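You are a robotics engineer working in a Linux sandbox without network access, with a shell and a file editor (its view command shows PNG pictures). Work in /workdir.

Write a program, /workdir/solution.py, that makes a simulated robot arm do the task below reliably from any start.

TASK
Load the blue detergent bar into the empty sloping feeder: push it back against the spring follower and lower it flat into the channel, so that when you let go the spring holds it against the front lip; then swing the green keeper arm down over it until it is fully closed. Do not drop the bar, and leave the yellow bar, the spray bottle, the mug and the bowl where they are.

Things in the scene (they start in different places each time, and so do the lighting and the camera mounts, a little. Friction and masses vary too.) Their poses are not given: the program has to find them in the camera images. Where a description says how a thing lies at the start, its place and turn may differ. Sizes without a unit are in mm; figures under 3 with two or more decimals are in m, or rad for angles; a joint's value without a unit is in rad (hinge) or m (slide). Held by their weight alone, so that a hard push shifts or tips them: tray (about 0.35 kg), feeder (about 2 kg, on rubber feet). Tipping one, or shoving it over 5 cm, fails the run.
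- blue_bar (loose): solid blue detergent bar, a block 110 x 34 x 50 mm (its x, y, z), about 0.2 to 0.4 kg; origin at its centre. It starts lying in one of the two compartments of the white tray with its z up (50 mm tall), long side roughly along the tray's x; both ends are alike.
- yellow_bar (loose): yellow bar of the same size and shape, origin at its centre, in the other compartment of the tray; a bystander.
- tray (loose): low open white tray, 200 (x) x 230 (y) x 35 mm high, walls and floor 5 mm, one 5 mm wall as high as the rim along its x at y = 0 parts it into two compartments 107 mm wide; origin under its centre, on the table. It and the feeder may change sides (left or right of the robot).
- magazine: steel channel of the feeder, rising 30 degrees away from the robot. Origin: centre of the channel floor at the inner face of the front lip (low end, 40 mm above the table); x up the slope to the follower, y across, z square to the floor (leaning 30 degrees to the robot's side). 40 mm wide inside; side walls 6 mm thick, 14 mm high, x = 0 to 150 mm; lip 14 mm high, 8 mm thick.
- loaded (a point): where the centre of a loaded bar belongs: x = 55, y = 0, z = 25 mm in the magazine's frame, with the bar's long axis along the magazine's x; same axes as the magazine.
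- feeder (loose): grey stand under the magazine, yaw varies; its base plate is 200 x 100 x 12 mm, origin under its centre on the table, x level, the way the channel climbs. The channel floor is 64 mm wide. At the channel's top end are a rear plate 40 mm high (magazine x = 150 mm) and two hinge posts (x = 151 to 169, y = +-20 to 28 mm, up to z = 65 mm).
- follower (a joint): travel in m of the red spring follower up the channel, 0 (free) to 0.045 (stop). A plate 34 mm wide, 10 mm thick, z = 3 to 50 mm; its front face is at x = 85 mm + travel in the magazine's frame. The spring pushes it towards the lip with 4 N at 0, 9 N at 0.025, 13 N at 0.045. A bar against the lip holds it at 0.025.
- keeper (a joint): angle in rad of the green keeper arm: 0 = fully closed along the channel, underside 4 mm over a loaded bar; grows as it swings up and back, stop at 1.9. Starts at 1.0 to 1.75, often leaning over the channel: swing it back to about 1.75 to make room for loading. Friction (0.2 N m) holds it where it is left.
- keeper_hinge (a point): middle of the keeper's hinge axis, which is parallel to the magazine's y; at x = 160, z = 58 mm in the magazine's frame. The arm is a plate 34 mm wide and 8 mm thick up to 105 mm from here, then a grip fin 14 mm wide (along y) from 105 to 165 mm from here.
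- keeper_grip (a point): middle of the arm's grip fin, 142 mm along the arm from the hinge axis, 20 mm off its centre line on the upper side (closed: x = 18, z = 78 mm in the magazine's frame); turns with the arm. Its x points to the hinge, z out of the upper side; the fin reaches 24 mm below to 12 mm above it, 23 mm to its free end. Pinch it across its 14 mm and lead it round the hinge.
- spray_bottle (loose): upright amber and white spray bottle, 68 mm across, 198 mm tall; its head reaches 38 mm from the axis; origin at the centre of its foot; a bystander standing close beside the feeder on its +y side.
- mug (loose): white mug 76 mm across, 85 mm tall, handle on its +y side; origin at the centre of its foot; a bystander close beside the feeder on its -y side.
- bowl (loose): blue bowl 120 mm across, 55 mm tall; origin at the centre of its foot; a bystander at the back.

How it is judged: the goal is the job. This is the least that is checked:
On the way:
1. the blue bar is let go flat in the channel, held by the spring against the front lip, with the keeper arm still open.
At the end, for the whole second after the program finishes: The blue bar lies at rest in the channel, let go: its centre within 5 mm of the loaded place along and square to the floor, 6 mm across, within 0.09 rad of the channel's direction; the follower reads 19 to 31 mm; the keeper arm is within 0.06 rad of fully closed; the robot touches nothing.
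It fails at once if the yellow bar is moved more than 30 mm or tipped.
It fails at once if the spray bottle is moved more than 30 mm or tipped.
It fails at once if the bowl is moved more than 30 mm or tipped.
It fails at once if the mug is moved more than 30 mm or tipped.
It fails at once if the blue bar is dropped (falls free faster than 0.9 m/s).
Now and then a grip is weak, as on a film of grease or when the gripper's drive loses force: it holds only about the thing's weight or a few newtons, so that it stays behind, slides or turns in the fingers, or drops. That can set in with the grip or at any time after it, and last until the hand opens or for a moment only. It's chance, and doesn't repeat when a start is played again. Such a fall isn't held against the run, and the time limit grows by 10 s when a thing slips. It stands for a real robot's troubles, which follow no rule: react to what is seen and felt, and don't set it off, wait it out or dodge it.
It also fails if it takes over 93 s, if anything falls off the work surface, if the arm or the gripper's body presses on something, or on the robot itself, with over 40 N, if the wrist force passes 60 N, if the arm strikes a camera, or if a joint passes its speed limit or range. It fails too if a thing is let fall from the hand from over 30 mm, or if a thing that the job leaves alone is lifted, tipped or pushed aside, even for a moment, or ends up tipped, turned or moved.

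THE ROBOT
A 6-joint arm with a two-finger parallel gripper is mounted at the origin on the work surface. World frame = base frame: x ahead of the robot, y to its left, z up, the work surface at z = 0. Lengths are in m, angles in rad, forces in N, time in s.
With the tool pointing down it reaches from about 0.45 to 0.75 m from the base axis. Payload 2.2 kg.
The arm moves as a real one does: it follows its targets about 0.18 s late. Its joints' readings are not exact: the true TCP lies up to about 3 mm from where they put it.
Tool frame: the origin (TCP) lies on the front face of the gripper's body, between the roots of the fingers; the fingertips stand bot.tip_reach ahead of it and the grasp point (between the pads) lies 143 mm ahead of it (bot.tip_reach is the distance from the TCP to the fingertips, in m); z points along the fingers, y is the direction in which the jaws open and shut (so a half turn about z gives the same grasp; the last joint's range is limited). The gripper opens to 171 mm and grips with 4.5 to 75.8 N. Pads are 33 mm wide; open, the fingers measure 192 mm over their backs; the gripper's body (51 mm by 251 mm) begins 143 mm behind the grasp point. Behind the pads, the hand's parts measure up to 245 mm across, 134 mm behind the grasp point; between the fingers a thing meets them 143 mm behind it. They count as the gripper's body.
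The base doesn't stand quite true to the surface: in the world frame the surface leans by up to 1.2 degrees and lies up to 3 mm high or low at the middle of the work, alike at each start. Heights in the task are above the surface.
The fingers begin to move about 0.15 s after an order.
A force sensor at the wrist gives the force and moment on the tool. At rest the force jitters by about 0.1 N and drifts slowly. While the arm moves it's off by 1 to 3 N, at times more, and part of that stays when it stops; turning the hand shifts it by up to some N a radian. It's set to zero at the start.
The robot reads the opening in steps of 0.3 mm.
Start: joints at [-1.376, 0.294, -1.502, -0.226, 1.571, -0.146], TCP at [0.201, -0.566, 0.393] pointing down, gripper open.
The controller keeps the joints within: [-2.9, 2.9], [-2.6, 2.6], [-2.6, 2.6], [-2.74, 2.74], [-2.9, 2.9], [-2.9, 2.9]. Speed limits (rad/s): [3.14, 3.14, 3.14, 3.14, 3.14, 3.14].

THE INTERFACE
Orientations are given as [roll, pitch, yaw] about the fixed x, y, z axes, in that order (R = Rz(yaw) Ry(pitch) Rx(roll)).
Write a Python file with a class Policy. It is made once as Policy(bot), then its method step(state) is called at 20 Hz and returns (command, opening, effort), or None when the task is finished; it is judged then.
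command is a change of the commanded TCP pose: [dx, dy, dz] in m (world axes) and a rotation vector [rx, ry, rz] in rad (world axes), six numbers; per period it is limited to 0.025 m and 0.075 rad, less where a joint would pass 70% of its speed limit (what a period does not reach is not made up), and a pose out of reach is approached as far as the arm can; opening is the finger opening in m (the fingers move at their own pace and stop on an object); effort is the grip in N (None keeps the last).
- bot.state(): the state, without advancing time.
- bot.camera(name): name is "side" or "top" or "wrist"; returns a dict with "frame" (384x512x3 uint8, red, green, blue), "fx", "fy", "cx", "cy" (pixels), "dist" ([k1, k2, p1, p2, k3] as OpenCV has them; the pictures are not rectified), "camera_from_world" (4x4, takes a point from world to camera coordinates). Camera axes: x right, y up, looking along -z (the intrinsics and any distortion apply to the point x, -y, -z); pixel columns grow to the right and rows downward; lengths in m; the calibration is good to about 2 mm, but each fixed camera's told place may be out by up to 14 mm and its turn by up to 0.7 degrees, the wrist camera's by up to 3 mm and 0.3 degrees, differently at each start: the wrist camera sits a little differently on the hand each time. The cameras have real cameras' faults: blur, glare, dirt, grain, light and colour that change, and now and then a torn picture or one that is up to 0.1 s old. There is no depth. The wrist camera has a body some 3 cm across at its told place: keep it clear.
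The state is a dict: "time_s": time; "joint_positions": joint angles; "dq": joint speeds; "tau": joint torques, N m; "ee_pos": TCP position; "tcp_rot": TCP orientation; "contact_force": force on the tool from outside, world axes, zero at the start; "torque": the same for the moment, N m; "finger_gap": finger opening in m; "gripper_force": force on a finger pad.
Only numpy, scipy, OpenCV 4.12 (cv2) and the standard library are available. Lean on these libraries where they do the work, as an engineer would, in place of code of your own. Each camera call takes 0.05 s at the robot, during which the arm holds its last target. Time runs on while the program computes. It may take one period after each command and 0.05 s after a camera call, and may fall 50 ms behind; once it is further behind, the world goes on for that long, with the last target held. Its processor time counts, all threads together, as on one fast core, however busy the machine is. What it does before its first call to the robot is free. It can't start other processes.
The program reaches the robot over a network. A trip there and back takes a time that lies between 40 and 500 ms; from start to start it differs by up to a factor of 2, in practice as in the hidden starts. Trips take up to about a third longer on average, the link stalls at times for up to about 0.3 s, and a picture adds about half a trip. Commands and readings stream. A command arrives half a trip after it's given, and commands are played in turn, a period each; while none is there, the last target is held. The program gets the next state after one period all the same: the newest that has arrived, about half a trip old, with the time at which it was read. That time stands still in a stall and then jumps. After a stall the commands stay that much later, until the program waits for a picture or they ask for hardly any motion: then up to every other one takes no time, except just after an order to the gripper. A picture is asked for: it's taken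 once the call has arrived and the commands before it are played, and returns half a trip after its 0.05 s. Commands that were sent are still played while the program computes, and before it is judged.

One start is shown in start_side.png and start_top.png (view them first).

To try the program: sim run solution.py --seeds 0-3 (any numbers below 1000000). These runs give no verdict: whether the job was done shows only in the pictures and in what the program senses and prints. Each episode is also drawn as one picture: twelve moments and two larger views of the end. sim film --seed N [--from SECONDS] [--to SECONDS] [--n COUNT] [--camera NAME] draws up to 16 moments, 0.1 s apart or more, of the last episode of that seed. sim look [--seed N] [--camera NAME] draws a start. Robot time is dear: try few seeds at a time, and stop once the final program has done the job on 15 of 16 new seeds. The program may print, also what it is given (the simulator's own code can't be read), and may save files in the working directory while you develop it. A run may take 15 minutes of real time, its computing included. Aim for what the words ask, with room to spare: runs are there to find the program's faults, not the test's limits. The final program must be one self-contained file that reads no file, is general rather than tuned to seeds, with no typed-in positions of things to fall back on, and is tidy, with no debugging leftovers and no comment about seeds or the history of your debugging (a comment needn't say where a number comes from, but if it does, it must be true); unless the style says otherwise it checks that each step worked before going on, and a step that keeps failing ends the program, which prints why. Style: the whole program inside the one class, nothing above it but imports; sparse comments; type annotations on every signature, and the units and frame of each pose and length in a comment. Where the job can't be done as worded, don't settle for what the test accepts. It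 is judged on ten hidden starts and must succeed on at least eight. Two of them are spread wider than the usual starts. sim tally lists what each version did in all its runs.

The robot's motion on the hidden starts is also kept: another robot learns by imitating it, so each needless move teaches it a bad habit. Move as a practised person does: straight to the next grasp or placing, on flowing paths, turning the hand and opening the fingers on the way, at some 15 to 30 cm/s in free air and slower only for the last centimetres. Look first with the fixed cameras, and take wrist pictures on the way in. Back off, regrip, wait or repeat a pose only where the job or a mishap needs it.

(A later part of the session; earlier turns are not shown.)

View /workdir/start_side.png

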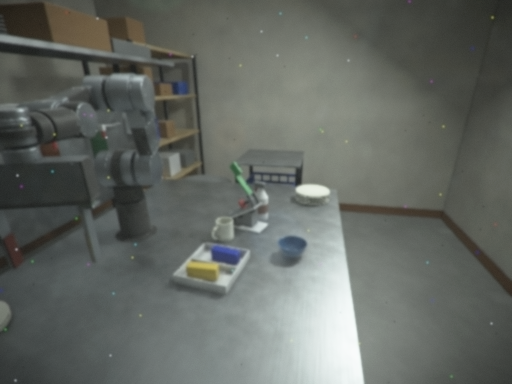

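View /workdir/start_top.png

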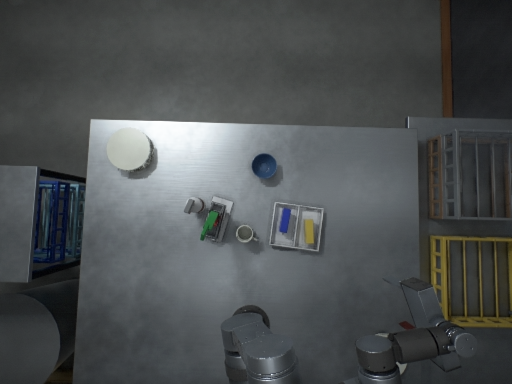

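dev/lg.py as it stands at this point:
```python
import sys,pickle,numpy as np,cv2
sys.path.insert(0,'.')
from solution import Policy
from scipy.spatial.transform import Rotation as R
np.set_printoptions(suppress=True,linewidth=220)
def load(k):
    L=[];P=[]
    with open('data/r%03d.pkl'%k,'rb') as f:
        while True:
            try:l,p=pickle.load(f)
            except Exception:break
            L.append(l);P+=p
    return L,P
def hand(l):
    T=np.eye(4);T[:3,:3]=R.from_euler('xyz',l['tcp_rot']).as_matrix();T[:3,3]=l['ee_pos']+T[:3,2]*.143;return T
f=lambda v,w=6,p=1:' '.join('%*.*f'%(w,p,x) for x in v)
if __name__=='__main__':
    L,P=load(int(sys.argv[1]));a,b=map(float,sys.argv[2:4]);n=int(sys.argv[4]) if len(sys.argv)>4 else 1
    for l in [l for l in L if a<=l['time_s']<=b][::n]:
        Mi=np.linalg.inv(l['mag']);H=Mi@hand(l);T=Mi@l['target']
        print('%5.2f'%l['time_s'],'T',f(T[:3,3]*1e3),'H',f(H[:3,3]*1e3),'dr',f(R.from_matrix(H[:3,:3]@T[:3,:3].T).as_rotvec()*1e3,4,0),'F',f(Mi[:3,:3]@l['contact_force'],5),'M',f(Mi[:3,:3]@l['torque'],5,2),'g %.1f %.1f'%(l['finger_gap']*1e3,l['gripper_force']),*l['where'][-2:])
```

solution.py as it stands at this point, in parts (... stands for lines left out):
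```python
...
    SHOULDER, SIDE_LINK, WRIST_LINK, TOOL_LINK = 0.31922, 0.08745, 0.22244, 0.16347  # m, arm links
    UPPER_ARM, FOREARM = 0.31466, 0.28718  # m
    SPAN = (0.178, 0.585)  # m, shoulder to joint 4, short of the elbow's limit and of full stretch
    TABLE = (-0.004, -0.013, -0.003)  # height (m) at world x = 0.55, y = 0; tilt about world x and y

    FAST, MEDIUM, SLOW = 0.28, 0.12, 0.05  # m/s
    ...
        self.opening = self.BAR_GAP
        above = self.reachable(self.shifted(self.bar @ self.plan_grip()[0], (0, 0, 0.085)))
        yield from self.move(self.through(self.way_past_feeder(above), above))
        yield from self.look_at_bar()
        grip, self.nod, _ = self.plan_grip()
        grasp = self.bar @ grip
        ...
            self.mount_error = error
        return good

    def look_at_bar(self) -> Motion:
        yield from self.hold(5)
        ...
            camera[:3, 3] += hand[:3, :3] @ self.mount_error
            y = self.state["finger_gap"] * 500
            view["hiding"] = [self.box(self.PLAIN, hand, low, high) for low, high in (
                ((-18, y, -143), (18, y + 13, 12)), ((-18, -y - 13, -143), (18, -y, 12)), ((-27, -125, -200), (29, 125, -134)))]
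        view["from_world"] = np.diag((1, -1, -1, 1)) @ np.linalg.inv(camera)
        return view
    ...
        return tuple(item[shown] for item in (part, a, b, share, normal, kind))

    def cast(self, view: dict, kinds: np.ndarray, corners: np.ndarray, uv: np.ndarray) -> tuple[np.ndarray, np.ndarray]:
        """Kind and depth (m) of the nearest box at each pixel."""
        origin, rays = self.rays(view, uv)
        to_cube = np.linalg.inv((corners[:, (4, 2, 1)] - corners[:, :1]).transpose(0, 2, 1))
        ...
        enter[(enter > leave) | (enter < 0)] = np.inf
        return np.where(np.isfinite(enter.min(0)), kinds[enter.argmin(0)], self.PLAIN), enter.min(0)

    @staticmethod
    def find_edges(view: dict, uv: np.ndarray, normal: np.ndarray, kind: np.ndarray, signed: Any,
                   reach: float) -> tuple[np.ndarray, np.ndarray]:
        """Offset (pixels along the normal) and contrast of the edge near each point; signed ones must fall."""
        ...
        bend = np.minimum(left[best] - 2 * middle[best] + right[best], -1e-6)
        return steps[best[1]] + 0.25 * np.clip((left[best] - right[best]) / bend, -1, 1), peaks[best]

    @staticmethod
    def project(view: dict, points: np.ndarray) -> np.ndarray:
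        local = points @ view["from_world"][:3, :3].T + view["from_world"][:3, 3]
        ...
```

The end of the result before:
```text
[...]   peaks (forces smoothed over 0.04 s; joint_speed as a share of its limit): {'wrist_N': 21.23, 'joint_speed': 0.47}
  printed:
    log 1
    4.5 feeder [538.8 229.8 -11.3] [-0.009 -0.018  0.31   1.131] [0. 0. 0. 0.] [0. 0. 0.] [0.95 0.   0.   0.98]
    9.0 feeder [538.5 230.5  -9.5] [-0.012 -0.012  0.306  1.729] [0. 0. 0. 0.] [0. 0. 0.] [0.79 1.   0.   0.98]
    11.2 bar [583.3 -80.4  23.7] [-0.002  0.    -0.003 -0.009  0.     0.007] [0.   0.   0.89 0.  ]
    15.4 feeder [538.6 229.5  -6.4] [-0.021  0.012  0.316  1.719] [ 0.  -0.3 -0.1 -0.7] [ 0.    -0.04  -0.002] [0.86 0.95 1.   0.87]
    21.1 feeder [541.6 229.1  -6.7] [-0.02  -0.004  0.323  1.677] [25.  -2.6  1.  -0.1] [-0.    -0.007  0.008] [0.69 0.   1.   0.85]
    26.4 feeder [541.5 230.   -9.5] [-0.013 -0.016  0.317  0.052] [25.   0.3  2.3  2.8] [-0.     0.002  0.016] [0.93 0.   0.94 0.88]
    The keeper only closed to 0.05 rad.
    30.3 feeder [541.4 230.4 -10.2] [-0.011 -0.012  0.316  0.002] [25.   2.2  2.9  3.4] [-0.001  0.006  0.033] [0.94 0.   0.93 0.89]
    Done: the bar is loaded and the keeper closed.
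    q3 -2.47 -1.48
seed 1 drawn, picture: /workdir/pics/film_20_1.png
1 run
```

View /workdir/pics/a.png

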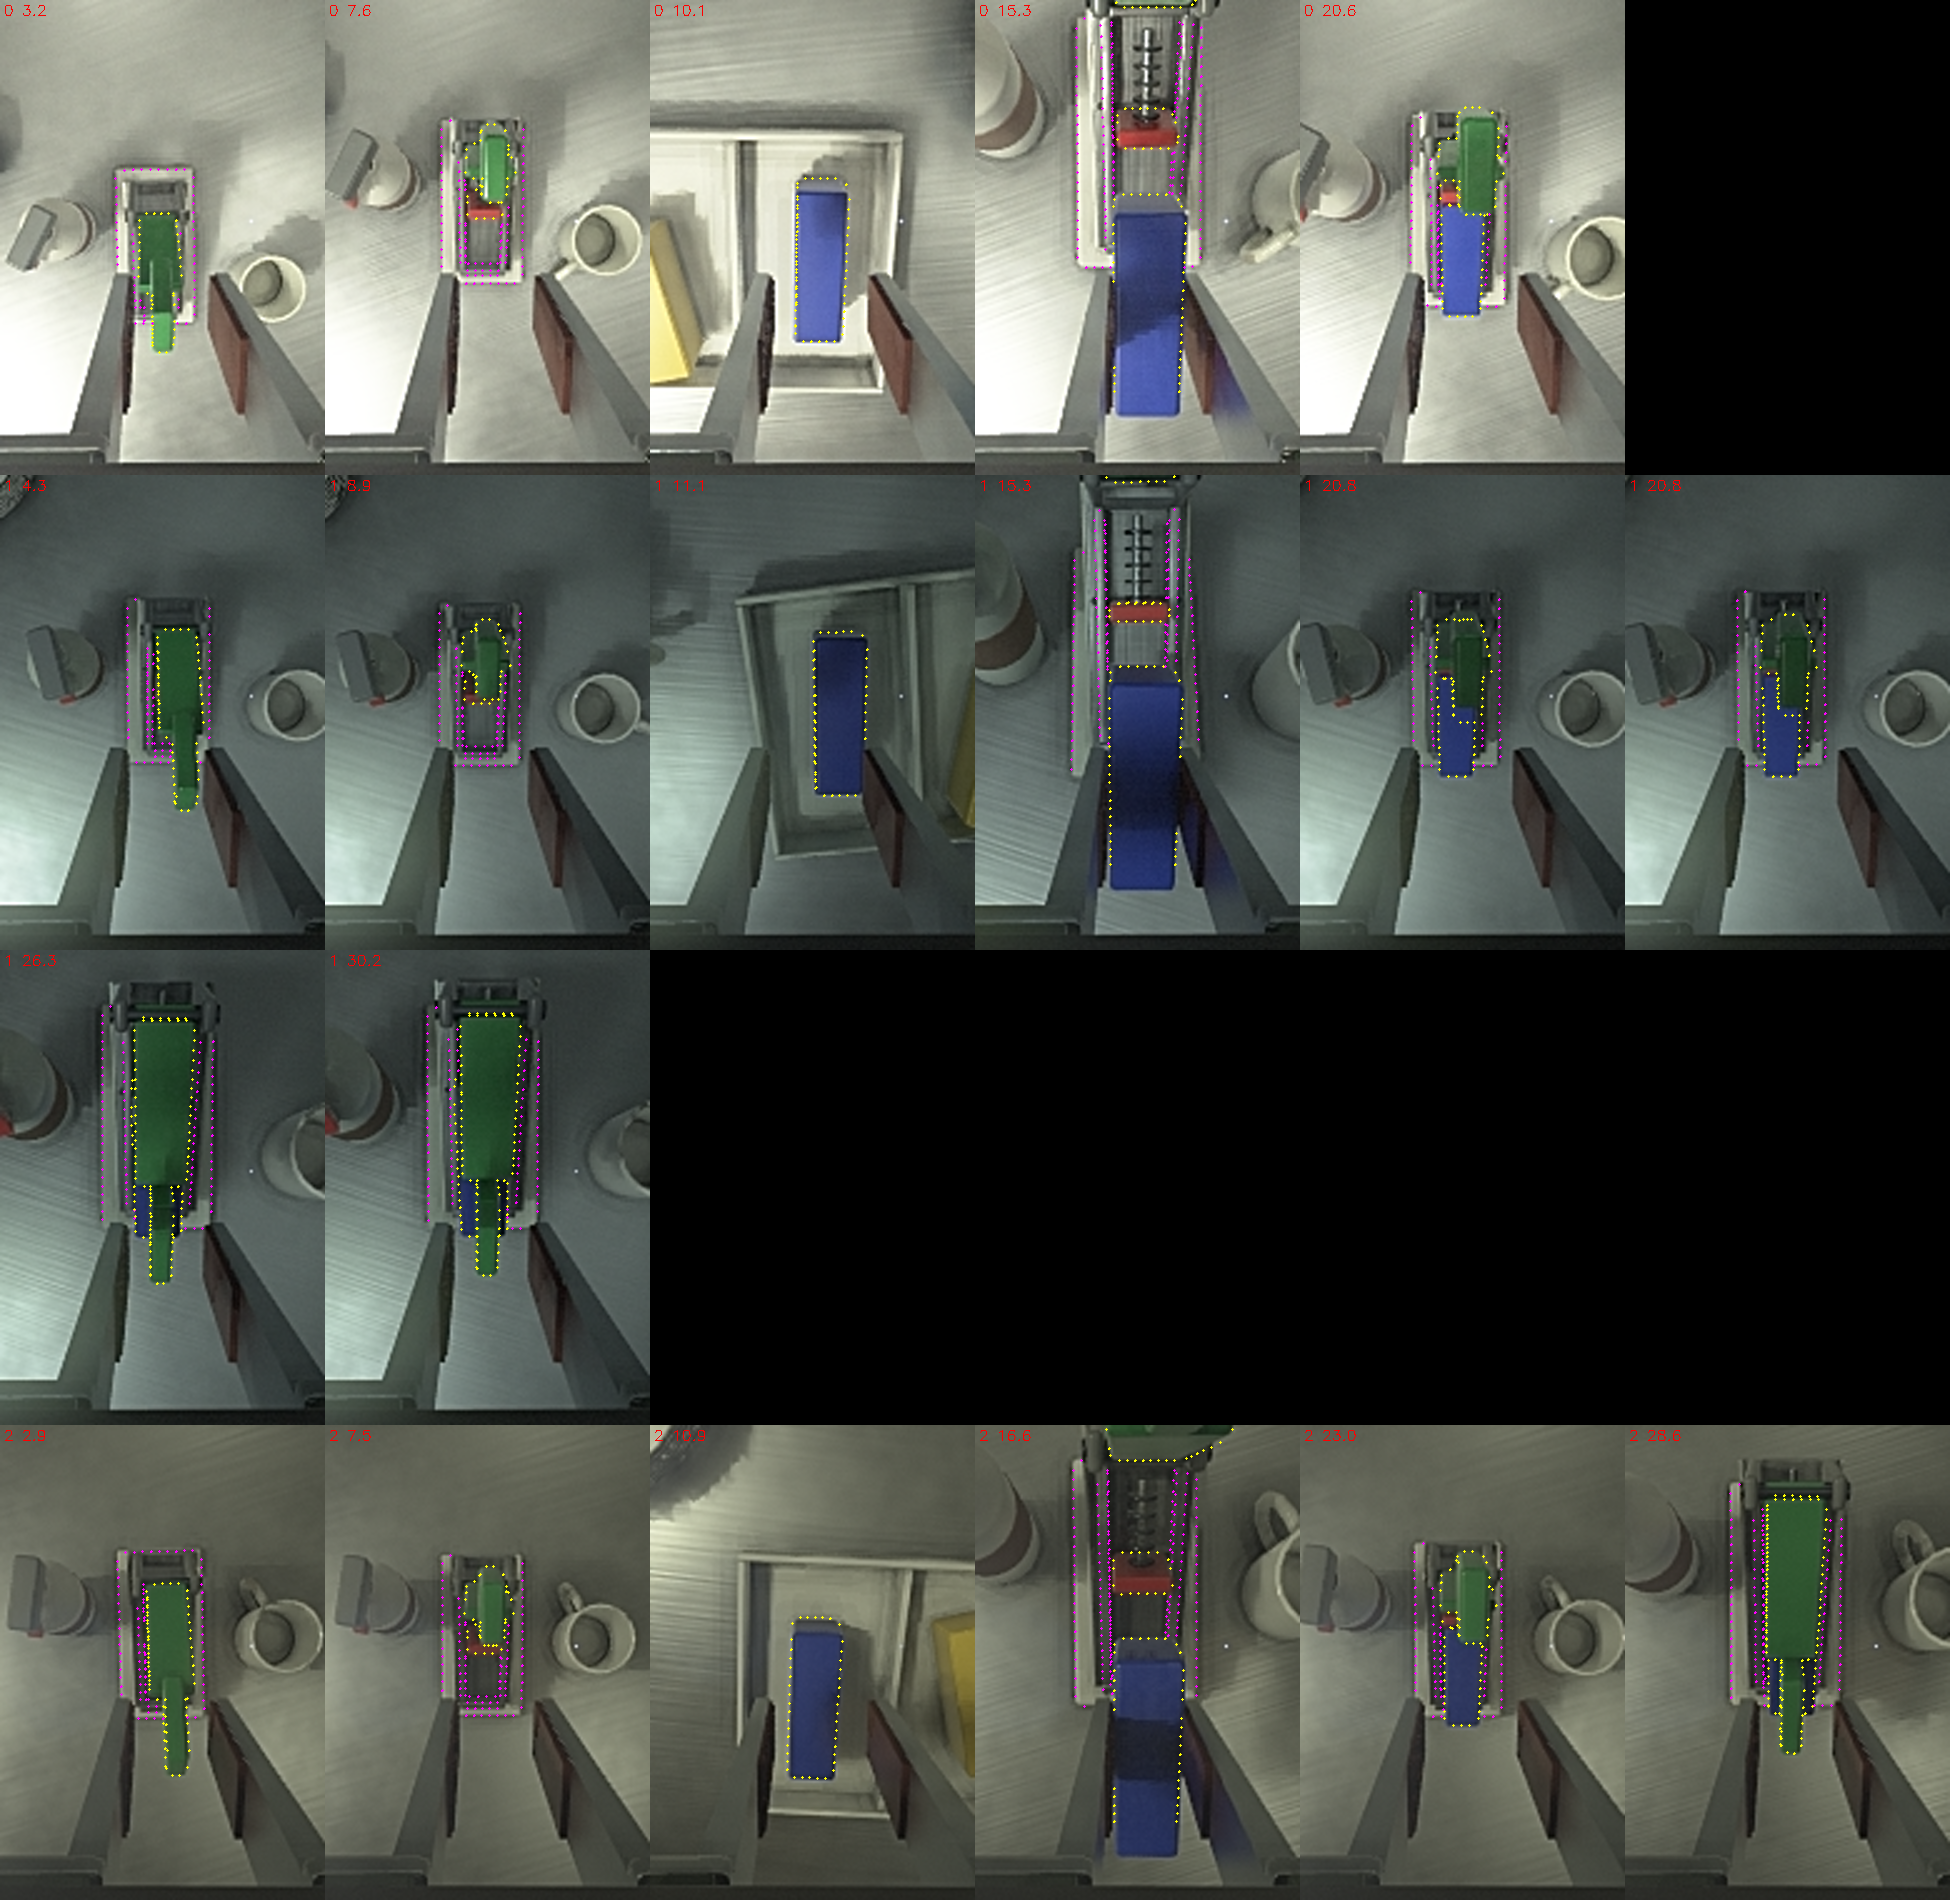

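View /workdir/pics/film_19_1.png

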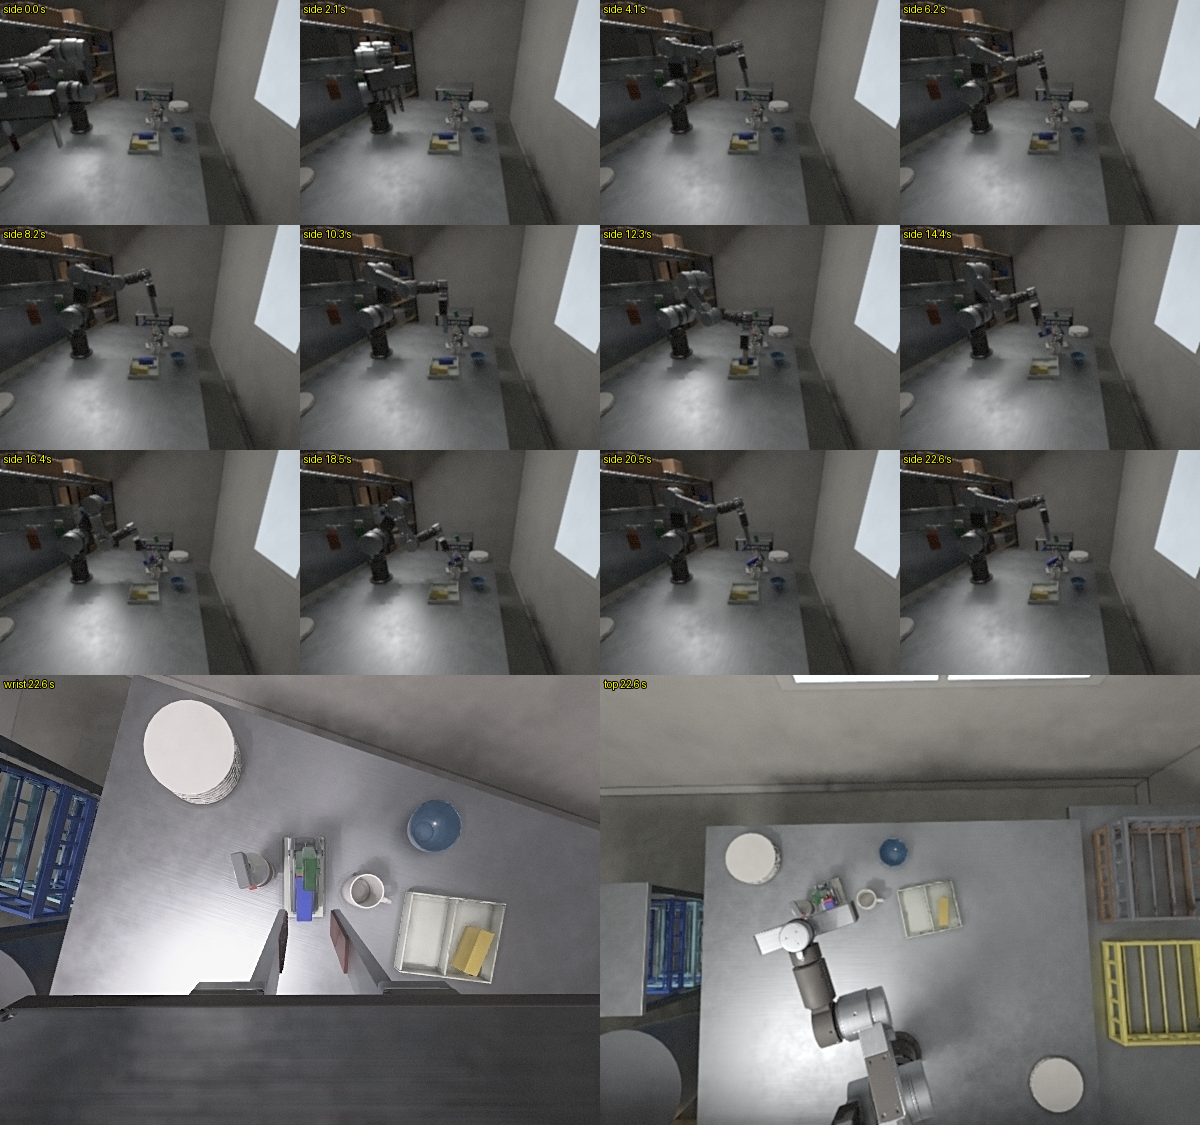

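```bash
cd /workdir; python3 - <<'E'
s=open('solution.py').read()
def rep(a,b,n=1):
    global s
    assert a in s,a
    s=s.replace(a,b)
def between(a,b,new):
    global s
    i=s.index(a);j=s.index(b,i);s=s[:i]+new+s[j:]
between('        """Kind and depth (m) of','    @staticmethod\n    def find_edges','''        """Kind and depth (m) of the nearest box at each pixel; a face seen at a grazing angle shows no colour."""
        origin, rays = self.rays(view, uv)
        to_cube = np.linalg.inv((corners[:, (4, 2, 1)] - corners[:, :1]).transpose(0, 2, 1))
        start, heading = to_cube @ (origin - corners[:, 0])[..., None], to_cube @ rays.T + 1e-12
        low, high = (0.002 - start) / heading, (0.998 - start) / heading
        crossings = np.minimum(low, high)
        enter = crossings.max(1)
        enter[(enter > np.maximum(low, high).min(1)) | (enter < 0)] = np.inf
        box, depth = enter.argmin(0), enter.min(0)
        face = self.unit(to_cube[box, crossings[box, :, np.arange(len(uv))].argmax(1)])
        grazing = abs((face * self.unit(rays)).sum(1)) < 0.27
        return np.where(np.isfinite(depth) & ~grazing, kinds[box], self.PLAIN), depth

''')
rep("((-27, -125, -200), (29, 125, -134))","((-26, -125, -200), (26, 125, -139))")
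rep("TABLE = (-0.004, -0.013, -0.003)","TABLE = (-0.005, -0.014, -0.011)")
open('solution.py','w').write(s)
E
cat > dev/rp.py <<'E'
import sys;sys.path.insert(0,'dev')
from lg import *
import time
class Bot:
    def camera(s,n): return s.q['shot']
    def state(s): return s.q['state']
class P2(Policy):
    def resync(s): pass
    def fit(s,*a,**k):
        s.last=super().fit(*a,**k); return s.last
def replay(q,cls=P2):
    b=Bot();b.q=q;p=cls(b);p.state=q['state'];p.feeder=q['feeder'].copy();p.bar=q['bar'].copy();p.held=q['held'].copy();p.mount_error=q['me']
    n,a,k=q['ctx'];ok='ok'
    g=getattr(p,n)(*a,**k)
    try:
        while True: next(g)
    except StopIteration as e: ok=e.value
    except Policy.Failure: ok='FAIL'
    return p,ok
if __name__=='__main__':
  for k in sys.argv[1:]:
    L,P=load(int(k));print('--',k)
    for q in P:
        if q['ctx'] is None or q['name']!='wrist': continue
        t=time.process_time();p,ok=replay(q);t=time.process_time()-t;x,sup=p.last
        if q['ctx'][0]=='look_at_bar': print('%4.1f bar'%q['state']['time_s'],f(p.bar[:3,3]*1e3),f(x*1e3),f(sup,4,2),ok,'%.2f'%t)
        else: print('%4.1f fed'%q['state']['time_s'],f(x[:3]*1e3),f(x[3:7],6,3),f(x[7:11]*1e3,5),f(x[11:],6,3),'|',f(sup,4,2),ok,'%.2f'%t)
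E
OMP_NUM_THREADS=1 python3 dev/rp.py 0 1 2; python3 dev/lg.py 1 6 8 3; python3 dev/lg.py 1 16 20 2;python3 dev/lg.py 1 24 26 2; python3 dev/lg.py 2 17.5 22 2;python3 dev/lg.py 2 26.3 28 2
```

```text
-- 0
 3.2 fed  488.6 -131.0   -6.4 -0.012 -0.021 -0.338  1.516   0.0   0.0   0.0   0.0  0.000  0.000  0.000 | 1.00 0.00 0.00 0.90 None 0.05
 7.6 fed  489.4 -131.2   -4.8 -0.013 -0.018 -0.343  1.755   0.0   0.0   0.0   0.0  0.000  0.000  0.000 | 1.00 1.00 0.00 0.94 None 0.06
10.1 bar  618.6  209.7   16.9   -3.5   -0.1   -5.9    0.4   -0.2  -11.1 0.00 0.00 1.00 0.00 None 0.02
15.3 fed  488.8 -131.7   -4.9 -0.005 -0.004 -0.340  1.754   0.0  -1.5   0.9  -0.3 -0.000  0.023 -0.001 | 0.53 1.00 0.94 0.67 FAIL 0.26
20.6 fed  490.3 -130.5   -3.6 -0.009 -0.014 -0.351  1.751  24.9  -0.2   0.1   0.7 -0.000 -0.001  0.001 | 0.92 0.75 1.00 0.80 None 0.07
-- 1
 4.3 fed  538.9  229.9  -11.1 -0.010 -0.021  0.309  1.140   0.0   0.0   0.0   0.0  0.000  0.000  0.000 | 0.98 0.00 0.00 0.98 None 0.05
 8.9 fed  538.5  230.5  -10.7 -0.011 -0.012  0.306  1.730   0.0   0.0   0.0   0.0  0.000  0.000  0.000 | 0.96 1.00 0.00 0.96 None 0.05
11.1 bar  584.3  -80.3   25.1   -0.3    0.0   -1.4   -9.6    0.9    7.4 0.00 0.00 1.00 0.00 None 0.02
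15.3 fed  540.3  230.1   -7.4 -0.018  0.002  0.316  1.730   0.0   0.2  -0.1   1.4  0.000  0.025 -0.004 | 0.90 0.90 1.00 0.84 None 0.07
20.8 fed  541.3  229.0   -8.6 -0.017 -0.010  0.324  1.672  25.0  -1.5   1.0   0.3 -0.000  0.031  0.009 | 0.58 0.00 1.00 0.86 None 0.07
20.8 fed  541.4  229.3   -7.9 -0.017 -0.010  0.320  1.698  25.0  -1.7   1.0   0.0 -0.000  0.039  0.007 | 0.63 0.00 1.00 0.88 None 0.07
26.3 fed  541.7  230.1   -9.6 -0.013 -0.018  0.317  0.053  25.0   0.2   2.2   2.6  0.000  0.002  0.014 | 0.93 0.00 0.79 0.88 None 0.08
30.2 fed  541.5  230.5  -10.3 -0.010 -0.013  0.316  0.002  25.0   2.3   2.9   3.5 -0.001  0.006  0.033 | 0.95 0.00 0.93 0.89 None 0.08
-- 2
 2.9 fed  438.4 -224.9   -5.9 -0.017 -0.022 -0.290  1.079   0.0   0.0   0.0   0.0  0.000  0.000  0.000 | 0.99 0.00 0.00 0.87 None 0.05
 7.5 fed  439.1 -224.9   -4.3 -0.017 -0.016 -0.295  1.804   0.0   0.0   0.0   0.0  0.000  0.000  0.000 | 0.75 0.70 0.00 0.98 None 0.05
10.9 bar  583.8  395.0   16.5   -3.5    0.7   -3.3    0.1   -2.7   -2.6 0.00 0.00 1.00 0.00 None 0.02
16.6 fed  438.2 -225.2    0.3 -0.022 -0.007 -0.291  1.742   0.0  -3.0  -0.0  -4.7  0.000 -0.014 -0.004 | 0.36 0.94 0.89 0.91 FAIL 0.24
23.0 fed  441.9 -226.4   -4.2 -0.019 -0.020 -0.286  1.760  25.3  -0.4  -1.7  -3.8  0.001 -0.006 -0.003 | 0.87 1.00 1.00 0.90 None 0.07
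28.6 fed  441.6 -225.9   -4.7 -0.013 -0.023 -0.288 -0.013  25.0  -3.3  -1.7  -2.9  0.001 -0.023 -0.006 | 0.99 0.00 0.84 0.85 None 0.09
 6.01 T  121.0    0.0  196.0 H  118.6    0.7  195.6 dr    2   -1    1 F  -0.1   2.0   1.7 M  0.29  0.55  0.04 g 14.1 6.0 swing:112 move:295
 6.16 T  135.0    0.0  198.7 H  118.6    0.7  195.5 dr    2   -1    1 F  -1.7   2.2   6.2 M  0.46  1.38 -0.02 g 14.1 6.0 swing:112 move:295
 6.31 T  157.9    0.0  200.8 H  121.4    0.6  195.6 dr    2    5    0 F  -5.4   2.5   5.5 M  0.55  2.21 -0.03 g 14.1 6.0 swing:112 move:295
 6.46 T  178.6    0.0  199.9 H  137.1    0.6  197.8 dr    2    4   -0 F  -3.8   3.0   2.6 M  0.71  1.67 -0.10 g 14.1 6.0 swing:112 move:295
 6.61 T  190.8    0.0  198.1 H  159.0    0.7  199.0 dr    3    3   -1 F  -2.7   3.6   1.9 M  0.77  1.36 -0.13 g 14.1 6.0 swing:112 move:295
 6.77 T  198.3    0.0  196.2 H  178.0    0.8  197.5 dr    3    3   -1 F  -1.5   3.3   2.4 M  0.77  1.23 -0.14 g 14.1 6.0 swing:112 move:295
 6.92 T  204.9    0.0  194.3 H  189.1    0.8  195.6 dr    3    4   -1 F  -2.1   3.9   2.2 M  0.78  1.17 -0.15 g 14.1 6.0 swing:112 move:295
 7.07 T  208.2    0.0  193.2 H  197.0    0.4  193.9 dr    1    4   -0 F  -2.3   2.8  -0.0 M  0.73  1.14 -0.15 g 14.1 6.0 swing:112 move:295
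 7.22 T  208.7    0.0  193.0 H  203.1    0.1  192.5 dr    1    4   -0 F  -2.5   3.2  -2.1 M  0.71  1.06 -0.13 g 14.1 6.0 swing:112 move:295
 7.37 T  208.7    0.0  193.0 H  205.8    0.0  191.8 dr    0    4   -0 F  -3.3   2.7  -3.7 M  0.69  1.00 -0.11 g 14.1 6.0 swing:114 hold:306
 7.52 T  208.7    0.0  193.0 H  206.4   -0.1  191.7 dr   -0    4   -0 F  -4.1   2.5  -6.3 M  0.61  0.90 -0.10 g 14.1 6.0 swing:116 release:335
 7.66 T  208.7    0.0  193.0 H  208.2    0.2  192.8 dr    0    0   -1 F  -1.4   3.2  -1.9 M  0.79  0.55 -0.26 g 16.2 1.4 swing:116 release:335
 7.82 T  207.1    0.0  195.8 H  211.1   -1.0  194.4 dr   -3   -6    0 F  -0.1   1.3  -0.0 M  0.12  0.40 -0.04 g 34.2 0.0 open_keeper:86 move:295
 7.97 T  198.2    0.0  210.8 H  210.2   -0.7  194.4 dr   -2   -5   -0 F   1.3   0.8  -0.2 M  0.10  0.30 -0.04 g 39.7 0.0 open_keeper:86 move:295
16.00 T   27.7    0.6   69.4 H    8.5    1.6   85.8 dr   -2  -35   -7 F  -1.8  -0.1  -2.9 M  0.07  1.22 -0.03 g 33.8 49.9 load:140 move:295
16.10 T   32.7    0.6   68.1 H   14.6    1.4   78.8 dr   -1  -21   -5 F  -2.2   0.3  -3.6 M  0.06  1.12 -0.02 g 33.8 49.9 load:140 move:295
16.19 T   37.6    0.6   67.2 H   20.6    1.1   73.9 dr   -0  -11   -3 F  -1.4   0.6  -3.6 M  0.06  1.02 -0.02 g 33.8 49.9 load:140 move:295
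16.30 T   42.5    0.6   66.3 H   26.3    0.9   70.1 dr    0   -3   -2 F  -1.2   1.0  -3.6 M  0.06  1.06 -0.01 g 33.8 49.9 load:140 move:295
16.40 T   47.4    0.6   65.4 H   29.2    1.0   67.2 dr    0    4   -0 F  -7.1   0.8  -1.0 M  0.08  2.53 -0.01 g 33.8 49.9 load:140 move:295
16.49 T   52.4    0.6   64.5 H   33.3    1.0   65.9 dr    0    6    0 F  -7.3   0.8   0.7 M  0.07  2.62 -0.00 g 33.8 49.9 load:140 move:295
16.59 T   57.3    0.6   63.6 H   37.7    1.0   64.5 dr    1    7    1 F  -8.4   0.9   1.0 M  0.08  2.88  0.00 g 33.8 49.9 load:140 move:295
16.70 T   61.7    0.6   62.5 H   42.4    1.1   63.2 dr    1    9    1 F  -9.3   0.7   1.7 M  0.07  3.15 -0.01 g 33.8 49.9 load:140 move:295
16.80 T   64.8    0.6   60.8 H   47.0    1.1   62.2 dr    1    9    1 F -10.3   0.7   2.4 M  0.09  3.38 -0.00 g 33.8 49.9 load:140 move:295
16.90 T   66.0    0.6   58.3 H   51.8    1.1   61.5 dr    1    9    1 F -11.0   0.5   2.6 M  0.09  3.65 -0.01 g 33.8 49.9 load:140 move:295
16.99 T   66.2    0.6   55.4 H   55.9    1.1   60.7 dr    1    9    1 F -11.7   0.7   4.1 M  0.07  3.80 -0.00 g 33.8 49.9 load:140 move:295
17.09 T   66.2    0.6   52.4 H   58.8    1.1   58.9 dr    0    9    1 F -12.3   0.7   3.8 M  0.09  3.93 -0.02 g 33.8 49.9 load:140 move:295
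17.19 T   66.2    0.6   49.4 H   60.3    1.2   56.5 dr    1    9    1 F -11.8   1.3   3.3 M  0.10  3.79 -0.02 g 33.8 49.9 load:140 move:295
17.30 T   66.2    0.6   46.7 H   60.0    1.2   53.1 dr    1   11    1 F -12.5   0.5   3.6 M  0.10  3.90 -0.01 g 33.8 49.9 load:140 move:295
17.40 T   66.2    0.6   44.9 H   60.1    1.2   50.1 dr    1   12    1 F -12.4   0.5   3.6 M  0.10  3.81 -0.01 g 33.8 49.9 load:140 move:295
17.50 T   66.2    0.6   44.1 H   60.2    1.2   47.1 dr    1   12    1 F -12.1   0.8   3.4 M  0.09  3.77 -0.01 g 33.8 49.9 load:140 move:295
17.59 T   66.2    0.6   44.0 H   60.0    1.2   44.7 dr    1   12    1 F -12.1   1.0   3.5 M  0.10  3.75  0.00 g 33.8 49.9 load:140 move:295
17.70 T   66.2    0.6   43.6 H   59.9    1.2   42.7 dr    1   12    1 F -12.2   1.1   3.2 M  0.11  3.73  0.00 g 33.8 49.9 load:144 move:295
17.80 T   66.2    0.6   42.8 H   59.9    1.2   41.8 dr    1   12    1 F -12.3   1.1   3.7 M  0.11  3.73 -0.00 g 33.8 49.9 load:144 move:295
17.90 T   66.2    0.6   42.0 H   60.1    1.2   41.5 dr    1   12    1 F -12.0   1.1   3.7 M  0.11  3.71  0.01 g 33.8 49.9 load:144 move:295
18.00 T   66.2    0.6   41.2 H   60.3    1.2   41.0 dr    1   11    1 F -12.1   1.0   4.0 M  0.09  3.70 -0.01 g 33.8 49.9 load:144 move:295
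18.10 T   66.2    0.6   40.4 H   60.3    1.2   40.3 dr    1   12    1 F -12.0   0.8   3.7 M  0.09  3.71  0.00 g 33.8 49.9 load:144 move:295
18.20 T   66.0    0.6   40.0 H   60.6    1.2   39.9 dr    0   10    1 F -14.2   0.7  10.6 M  0.04  4.33 -0.09 g 33.8 50.0 load:146 move:295
18.29 T   64.0    0.6   40.3 H   61.4    1.1   39.7 dr    0    8    0 F -14.1   0.3  12.2 M  0.02  4.41 -0.11 g 33.8 50.0 load:146 move:295
18.40 T   60.4    0.6   40.7 H   61.0    1.1   38.6 dr   -0   10    1 F -14.6   0.3  11.0 M -0.03  4.43 -0.08 g 33.8 50.0 load:146 move:295
18.50 T   58.4    0.6   41.0 H   61.1    1.1   38.5 dr   -0    8    1 F -13.4   0.6   8.7 M  0.03  4.14 -0.08 g 33.8 50.0 load:146 move:295
18.60 T   58.2    0.6   41.0 H   59.8    1.1   38.6 dr   -0    7    0 F  -8.3   0.5  -0.4 M  0.00  2.80 -0.05 g 33.8 50.0 load:146 move:295
18.69 T   58.2    0.6   41.0 H   57.2    1.1   38.7 dr   -0    8    0 F  -6.9  -0.2  -2.4 M -0.10  2.46 -0.05 g 33.8 50.0 load:147 hold:306
18.79 T   58.2    0.6   41.0 H   56.3    1.1   39.0 dr    0    6    0 F  -1.3   0.2 -14.3 M -0.03  0.11 -0.02 g 33.8 50.0 load:148 release:335
18.89 T   58.2    0.6   41.0 H   56.2    1.1   39.3 dr    0    5    0 F  -2.1   0.3 -13.6 M  0.01  0.54 -0.03 g 33.8 50.0 load:148 release:335
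18.99 T   58.2    0.6   41.0 H   56.2    1.1   39.5 dr    1    4    0 F  -3.2   0.3 -10.3 M  0.13  1.12 -0.05 g 34.2 10.1 load:148 release:335
19.10 T   58.3    0.6   41.6 H   61.2    0.8   42.5 dr   -0   -8    0 F   1.2   0.6   1.2 M  0.05  0.59 -0.04 g 43.5 0.0 load:151 move:295
19.20 T   58.7    0.6   45.3 H   60.4    0.8   42.1 dr   -0   -6    0 F   0.5   0.5   0.5 M  0.05  0.63 -0.03 g 49.3 0.0 load:151 move:295
19.28 T   59.6    0.6   54.3 H   59.9    0.7   41.8 dr   -0   -5    0 F   0.5   0.5  -0.5 M  0.09  0.68 -0.02 g 50.0 0.0 load:151 move:295
19.39 T   61.4    0.6   70.1 H   58.4    0.7   42.2 dr    0   -1   -0 F   0.4   0.2  -0.8 M  0.07  0.66 -0.02 g 50.0 0.0 load:151 move:295
19.50 T   64.3    0.6   91.5 H   58.0    0.7   46.4 dr    0   -1   -0 F   0.3   0.8  -0.6 M  0.05  0.65 -0.01 g 50.0 0.0 load:151 move:295
19.60 T   69.5    0.6  113.8 H   58.7    0.6   55.8 dr    0  -10   -0 F   0.2   0.5  -0.4 M  0.06  0.64 -0.02 g 50.0 0.0 load:151 move:295
19.69 T   77.2    0.5  132.7 H   60.2    0.6   69.6 dr    0  -30    0 F  -0.5   0.4  -0.3 M  0.06  0.66 -0.02 g 50.0 0.0 load:151 move:295
19.80 T   86.6    0.4  149.3 H   63.9    0.7   91.0 dr    1  -54    0 F   0.3  -0.4  -0.5 M  0.07  0.70 -0.03 g 50.0 0.0 load:151 move:295
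19.89 T   96.6    0.3  165.9 H   69.2    0.7  110.1 dr    1  -76    1 F   0.5   1.3   0.9 M  0.07  0.63 -0.02 g 50.0 0.0 load:151 move:295
20.00 T  106.9    0.2  183.1 H   76.7    0.4  130.2 dr    1  -86    1 F  -0.5   0.6   0.4 M  0.06  0.65 -0.02 g 50.0 0.0 load:151 move:295
24.02 T   21.8   -0.0   96.2 H   38.8    1.1  128.9 dr    1   -6    1 F   1.3   2.7   0.9 M  0.41  0.16 -0.31 g 14.1 6.0 swing:112 move:295
24.12 T   20.2   -0.0   90.1 H   32.6    1.1  116.9 dr    1   -5    1 F   1.9   2.4   0.8 M  0.43 -0.11 -0.30 g 14.1 6.0 swing:112 move:295
24.22 T   19.2   -0.0   85.2 H   27.7    1.1  105.5 dr    2   -5    1 F   2.5   2.7   0.7 M  0.44 -0.35 -0.32 g 14.1 6.0 swing:112 move:295
24.32 T   18.3    0.0   80.4 H   24.8    1.1   97.1 dr    2   -5    1 F   2.8   1.5   0.7 M  0.48 -0.32 -0.32 g 14.1 6.0 swing:112 move:295
24.42 T   17.7    0.0   76.3 H   22.9    1.1   90.8 dr    2   -5    0 F   3.3   2.6   0.7 M  0.55 -0.48 -0.35 g 14.1 6.0 swing:112 move:295
24.52 T   17.4    0.0   74.0 H   21.2    1.1   84.9 dr    2   -5   -0 F   5.9   3.1  -0.2 M  0.68 -1.14 -0.40 g 14.1 6.0 swing:112 move:295
24.62 T   17.3   -0.0   73.3 H   19.8    1.1   80.4 dr    2   -4   -0 F   5.8   3.7   0.0 M  0.76 -1.19 -0.42 g 14.1 6.0 swing:112 move:295
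24.73 T   17.3   -0.0   73.3 H   18.8    1.1   76.5 dr    3   -3   -0 F   5.9   3.8   0.4 M  0.79 -1.09 -0.44 g 14.1 6.0 swing:114 hold:306
24.82 T   17.3   -0.0   73.3 H   18.4    1.1   74.8 dr    2   -3   -0 F   4.8   3.7   2.3 M  0.79 -0.72 -0.43 g 14.1 6.7 swing:114 hold:306
24.93 T   17.3   -0.0   73.3 H   18.3    1.1   74.0 dr    2   -3   -0 F   5.5   4.1   2.0 M  0.94 -0.93 -0.49 g 14.1 6.7 swing:116 release:335
25.01 T   17.3   -0.0   73.3 H   18.2    1.1   73.8 dr    2   -3   -0 F   6.0   4.3   1.8 M  1.06 -1.02 -0.53 g 14.1 6.7 swing:116 release:335
25.12 T   17.3   -0.0   73.3 H   17.2   -0.1   73.5 dr   -1   -1    1 F   2.8   1.5   2.5 M  0.31 -0.03 -0.13 g 16.9 1.3 swing:116 release:335
25.23 T   17.8   -0.0   74.2 H   15.9   -2.2   72.9 dr   -6    2    2 F   0.3  -0.3   1.3 M -0.17  0.41  0.05 g 27.9 0.6 close_keeper:96 move:295
25.32 T   20.7   -0.0   79.6 H   15.8   -1.2   72.7 dr   -3    3    1 F   0.7   0.9   0.0 M  0.10  0.32 -0.04 g 37.6 0.0 close_keeper:96 move:295
25.41 T   27.1   -0.0   91.5 H   15.6   -0.9   72.7 dr   -2    3    1 F   0.9   0.6  -0.1 M  0.08  0.28 -0.02 g 39.7 0.0 close_keeper:96 move:295
25.52 T   36.0   -0.0  107.8 H   15.0   -0.6   74.6 dr   -1    8   -0 F  -0.8   0.9  -1.7 M  0.09  0.36 -0.04 g 40.0 0.0 close_keeper:96 move:295
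25.62 T   45.1   -0.0  124.6 H   20.4   -0.5   83.3 dr   -1    7   -0 F   0.1   0.4  -1.2 M  0.08  0.31 -0.03 g 40.0 0.0 close_keeper:96 move:295
25.73 T   52.6   -0.0  138.4 H   28.1   -0.5   96.4 dr   -1    5   -0 F  -0.3  -0.3  -0.9 M  0.07  0.33 -0.03 g 40.0 0.0 close_keeper:96 move:295
25.82 T   56.8   -0.0  146.0 H   36.8   -0.4  110.9 dr   -1    3   -0 F   0.0   1.3   0.1 M  0.08  0.32 -0.03 g 40.0 0.0 close_keeper:96 move:295
25.93 T   57.9   -0.0  148.2 H   47.0   -0.4  127.8 dr   -1   -1    0 F   1.4   0.7   0.5 M  0.07  0.30 -0.03 g 40.0 0.0 close_keeper:96 move:295
17.52 T   62.5   -0.0   78.2 H   39.9   -0.1   93.3 dr   -2   71   -4 F  -0.8   0.3  -2.0 M  0.06  0.44 -0.04 g 33.8 49.9 load:140 move:295
17.61 T   67.2   -0.0   76.4 H   45.0   -0.4   87.5 dr   -1   88   -2 F  -0.0  -0.1  -1.9 M  0.04  0.43 -0.02 g 33.8 49.9 load:140 move:295
17.71 T   71.9   -0.0   74.5 H   48.2   -1.0   82.7 dr   -2  102   -1 F  -6.7  -0.5   1.6 M  0.06  2.26 -0.03 g 33.8 49.9 load:140 move:295
17.82 T   76.3   -0.0   72.7 H   54.2   -1.2   79.4 dr   -3  102   -0 F  -6.6   0.4   3.5 M  0.05  2.62 -0.07 g 33.8 49.9 load:140 move:295
17.92 T   79.6   -0.0   70.6 H   58.1   -1.2   77.3 dr   -3  105    0 F  -8.3  -0.5   3.8 M  0.01  2.96 -0.06 g 33.8 49.9 load:140 move:295
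18.02 T   81.0   -0.0   68.1 H   62.4   -1.3   75.2 dr   -3  103    0 F  -9.2  -0.8   4.8 M  0.04  3.27 -0.05 g 33.8 49.9 load:140 move:295
18.12 T   80.7   -0.0   65.3 H   67.0   -1.3   73.0 dr   -3   97   -0 F -10.4   0.4   4.8 M  0.07  3.60 -0.07 g 33.8 49.9 load:140 move:295
18.23 T   79.9   -0.0   62.4 H   71.1   -1.4   70.9 dr   -4   92   -0 F -10.8   0.2   4.8 M  0.08  3.84 -0.06 g 33.8 49.9 load:140 move:295
18.32 T   79.1   -0.0   59.5 H   74.1   -1.6   68.9 dr   -4   89   -0 F -11.2   0.4   5.0 M  0.08  4.00 -0.07 g 33.8 49.9 load:140 move:295
18.42 T   78.5   -0.0   56.6 H   76.2   -1.7   66.5 dr   -4   82   -1 F -11.3  -0.1   4.5 M  0.04  3.81 -0.09 g 33.8 49.9 load:140 move:295
18.52 T   78.2   -0.0   53.7 H   76.8   -1.8   63.8 dr   -4   70   -1 F -11.5   0.6   3.6 M  0.02  3.84 -0.09 g 33.8 49.9 load:140 move:295
18.62 T   78.1   -0.0   51.1 H   76.3   -1.9   60.8 dr   -4   54   -2 F -11.8  -0.3   4.0 M -0.01  3.88 -0.10 g 33.8 49.9 load:140 move:295
18.72 T   78.1   -0.0   49.6 H   75.5   -2.0   57.7 dr   -5   38   -2 F -11.6  -0.0   3.4 M -0.04  3.88 -0.11 g 33.8 49.9 load:140 move:295
18.82 T   78.1   -0.0   49.1 H   74.5   -2.0   54.5 dr   -4   26   -2 F -11.7   0.1   3.3 M -0.06  3.97 -0.10 g 33.8 49.9 load:140 move:295
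18.92 T   78.1   -0.0   49.0 H   73.8   -2.1   51.4 dr   -4   18   -3 F -12.0  -0.3   3.1 M -0.11  3.96 -0.13 g 33.8 49.9 load:140 move:295
18.97 T   78.1   -0.0   48.6 H   73.5   -2.0   50.2 dr   -4   16   -2 F -11.6  -0.4   3.3 M -0.20  3.77 -0.13 g 33.8 49.9 load:144 move:295
18.97 T   78.1   -0.0   47.8 H   73.5   -2.0   50.2 dr   -4   16   -2 F -11.6  -0.4   3.3 M -0.20  3.77 -0.13 g 33.8 49.9 load:144 move:295
19.22 T   78.1   -0.0   47.0 H   73.5   -1.9   46.6 dr   -4   12   -2 F -11.6   0.2   3.5 M  0.08  3.82 -0.05 g 33.8 49.9 load:144 move:295
19.31 T   78.1   -0.0   46.2 H   73.5   -2.0   46.4 dr   -4   11   -2 F -11.6   0.4   3.7 M  0.10  3.87 -0.06 g 33.8 49.9 load:144 move:295
19.42 T   78.1   -0.0   45.4 H   73.7   -2.0   46.0 dr   -4   11   -2 F -11.7   0.2   3.5 M  0.09  3.87 -0.06 g 33.8 49.9 load:144 move:295
19.52 T   78.1   -0.0   44.6 H   73.8   -2.0   45.4 dr   -4   10   -2 F -11.6   0.1   3.6 M  0.06  3.86 -0.06 g 33.8 49.9 load:144 move:295
19.62 T   78.1   -0.0   43.8 H   73.8   -2.0   44.5 dr   -4   10   -2 F -11.9  -0.2   3.8 M  0.02  3.88 -0.05 g 33.8 49.9 load:144 move:295
19.72 T   78.1   -0.0   43.0 H   73.8   -2.0   43.8 dr   -4   10   -2 F -11.6  -0.5   3.9 M -0.01  3.86 -0.06 g 33.8 49.9 load:144 move:295
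19.82 T   78.1   -0.0   42.2 H   73.8   -2.0   43.0 dr   -4   10   -2 F -11.6  -0.3   3.8 M -0.01  3.87 -0.06 g 33.8 49.9 load:144 move:295
19.93 T   78.1   -0.0   41.4 H   73.9   -2.0   42.1 dr   -4   10   -2 F -12.0  -0.1   3.8 M -0.02  3.86 -0.07 g 33.8 49.9 load:144 move:295
20.02 T   78.1   -0.0   40.6 H   73.8   -2.0   41.4 dr   -4   10   -2 F -11.8  -0.2   3.8 M -0.02  3.87 -0.05 g 33.8 49.9 load:144 move:295
20.12 T   78.1   -0.0   40.1 H   73.9   -2.0   40.5 dr   -4   10   -2 F -11.8  -0.3   3.7 M -0.00  3.85 -0.07 g 33.8 49.9 load:144 move:295
20.23 T   78.0   -0.0   40.0 H   73.8   -2.0   39.7 dr   -4   10   -2 F -11.9   0.1   3.6 M  0.00  3.84 -0.07 g 33.8 49.9 load:146 move:295
20.32 T   76.0   -0.0   40.3 H   73.9   -1.9   38.9 dr   -4   10   -2 F -11.6  -0.3   3.8 M -0.00  3.84 -0.05 g 33.8 49.9 load:146 move:295
20.43 T   72.3   -0.0   40.7 H   73.9   -1.9   38.1 dr   -3   10   -2 F -11.8  -0.2   4.2 M  0.02  3.84 -0.06 g 33.8 49.9 load:146 move:295
20.52 T   70.3   -0.0   41.0 H   74.1   -1.9   37.8 dr   -4    9   -2 F -10.9  -0.3   4.0 M  0.04  3.66 -0.07 g 33.8 49.9 load:146 move:295
20.61 T   70.1   -0.0   41.0 H   74.1   -1.9   37.8 dr   -4    8   -2 F -10.2  -0.1   2.3 M  0.01  3.58 -0.08 g 33.8 49.9 load:146 move:295
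20.72 T   70.1   -0.0   41.0 H   71.7   -1.9   37.8 dr   -4    8   -2 F  -9.4  -0.4  -1.2 M -0.12  3.32 -0.09 g 33.8 49.9 load:147 hold:306
20.81 T   70.1   -0.0   41.0 H   69.0   -1.9   37.9 dr   -4    9   -2 F  -9.6  -1.0  -1.8 M -0.20  3.23 -0.08 g 33.8 49.9 load:148 release:335
20.92 T   70.1   -0.0   41.0 H   68.5   -1.8   38.2 dr   -3    7   -2 F  -5.3  -2.2  -7.6 M -0.59  2.01 -0.04 g 33.8 49.9 load:148 release:335
21.02 T   70.1   -0.0   41.0 H   68.5   -1.5   38.9 dr   -3    5   -1 F  -4.8  -2.4  -7.6 M -0.81  1.96 -0.07 g 33.8 49.9 load:148 release:335
21.12 T   70.1   -0.0   41.1 H   73.4    0.6   41.3 dr    2   -8    2 F   2.2   1.6   1.9 M  0.22  0.54 -0.04 g 40.7 0.0 load:151 move:295
21.22 T   70.3   -0.0   43.0 H   72.5    0.1   41.5 dr    1   -6    1 F  -0.1   0.5   0.7 M  0.08  0.77 -0.02 g 48.6 0.0 load:151 move:295
21.32 T   70.7   -0.0   49.0 H   71.4    0.0   41.2 dr    0   -4    1 F  -0.2  -0.0   0.1 M  0.01  0.79 -0.03 g 49.7 0.0 load:151 move:295
21.40 T   71.4   -0.0   59.2 H   70.8    0.2   41.2 dr    1   -7    1 F  -0.0  -0.1  -0.3 M  0.03  0.78 -0.02 g 50.0 0.0 load:151 move:295
21.52 T   72.3   -0.0   71.2 H   69.9    0.3   42.8 dr    1  -18    0 F   0.1   0.1  -0.8 M  0.05  0.79 -0.04 g 50.0 0.0 load:151 move:295
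21.62 T   73.1   -0.0   83.5 H   69.5    0.2   48.4 dr    1  -40   -0 F  -0.6   0.2  -0.3 M  0.03  0.80 -0.01 g 50.0 0.0 load:151 move:295
21.72 T   74.1   -0.0   95.9 H   69.8    0.3   56.3 dr    2  -64   -1 F  -0.4  -0.6   0.6 M  0.05  0.78 -0.02 g 50.0 0.0 load:151 move:295
21.82 T   76.0   -0.0  108.9 H   70.5    0.2   67.2 dr    2  -79   -1 F   0.2  -0.6  -0.7 M  0.05  0.78 -0.03 g 50.0 0.0 load:151 move:295
21.93 T   80.7   -0.0  123.3 H   71.4   -0.1   80.2 dr    1  -82   -1 F   0.4  -0.1   0.4 M -0.01  0.72 -0.03 g 50.0 0.0 load:151 move:295
26.32 T   21.9   -0.0   96.3 H   47.9    0.3  142.9 dr    0  -23    1 F  -0.5   4.0   2.2 M  1.31  0.41 -0.33 g 14.1 6.0 swing:112 move:295
26.37 T   20.2   -0.0   90.2 H   43.5    0.3  136.4 dr    0  -25    1 F  -0.2   4.2   1.3 M  1.29  0.36 -0.32 g 14.1 6.0 swing:112 move:295
26.37 T   19.2   -0.0   85.3 H   43.5    0.3  136.4 dr    0  -24    1 F  -0.2   4.2   1.3 M  1.29  0.36 -0.32 g 14.1 6.0 swing:112 move:295
26.61 T   18.3    0.0   80.4 H   27.9    0.4  106.1 dr    3  -10   -0 F   3.0   4.6  -0.6 M  1.18 -0.51 -0.29 g 14.1 6.0 swing:112 move:295
26.69 T   17.7   -0.0   76.4 H   25.6    0.4   99.9 dr    3   -3   -0 F   2.2   4.5   0.7 M  1.29 -0.21 -0.32 g 14.1 6.0 swing:112 move:295
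26.80 T   17.4   -0.0   74.0 H   23.8    0.4   93.7 dr    3    1    0 F   1.5   4.8   1.8 M  1.43  0.02 -0.37 g 14.1 6.0 swing:112 move:295
26.92 T   17.3    0.0   73.3 H   22.3    0.4   87.5 dr    2    2    0 F   1.6   5.2   1.3 M  1.51 -0.15 -0.42 g 14.1 6.0 swing:112 move:295
27.01 T   17.3    0.0   73.3 H   21.4    0.4   82.9 dr    2    1    0 F   1.7   5.8   1.1 M  1.61 -0.17 -0.44 g 14.1 6.0 swing:114 hold:306
27.12 T   17.3    0.0   73.3 H   20.5    0.5   78.4 dr    2   -2    0 F   2.2   5.6   0.9 M  1.62 -0.32 -0.44 g 14.1 6.0 swing:114 hold:306
27.21 T   17.3    0.0   73.3 H   20.3    0.4   75.9 dr    2   -4    1 F   2.0   7.1   7.7 M  1.98  0.61 -0.55 g 14.1 6.0 swing:116 release:335
27.30 T   17.3    0.0   73.3 H   20.1    0.4   74.6 dr    2   -5    1 F   1.7   7.0   8.3 M  1.99  0.63 -0.57 g 14.1 6.0 swing:116 release:335
27.42 T   17.3    0.0   73.3 H   20.1    0.4   74.1 dr    2   -6    1 F   0.7   7.3   9.7 M  2.08  0.92 -0.60 g 14.1 6.6 swing:116 release:335
27.52 T   17.4    0.0   73.5 H   18.8   -2.4   74.2 dr   -6   -2    1 F  -0.1  -1.3   0.7 M -0.16  0.40  0.03 g 21.0 0.2 close_keeper:96 move:295
27.61 T   18.8   -0.0   76.1 H   18.0   -2.0   73.8 dr   -5   -1    1 F   0.0  -0.6   0.2 M  0.03  0.35 -0.04 g 31.7 0.0 close_keeper:96 move:295
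27.72 T   23.5   -0.0   84.7 H   17.2   -1.1   73.4 dr   -3    2    0 F   0.2   0.3   0.2 M  0.04  0.36 -0.04 g 39.0 0.0 close_keeper:96 move:295
27.80 T   31.4   -0.0   99.3 H   17.2   -0.9   73.4 dr   -2    3   -0 F   0.5   0.2  -0.1 M  0.07  0.33 -0.03 g 40.0 0.0 close_keeper:96 move:295
27.91 T   40.6    0.0  116.3 H   16.0    0.1   75.0 dr    1   10   -2 F  -0.6   0.3  -0.7 M  0.06  0.39 -0.03 g 40.0 0.0 close_keeper:96 move:295
```

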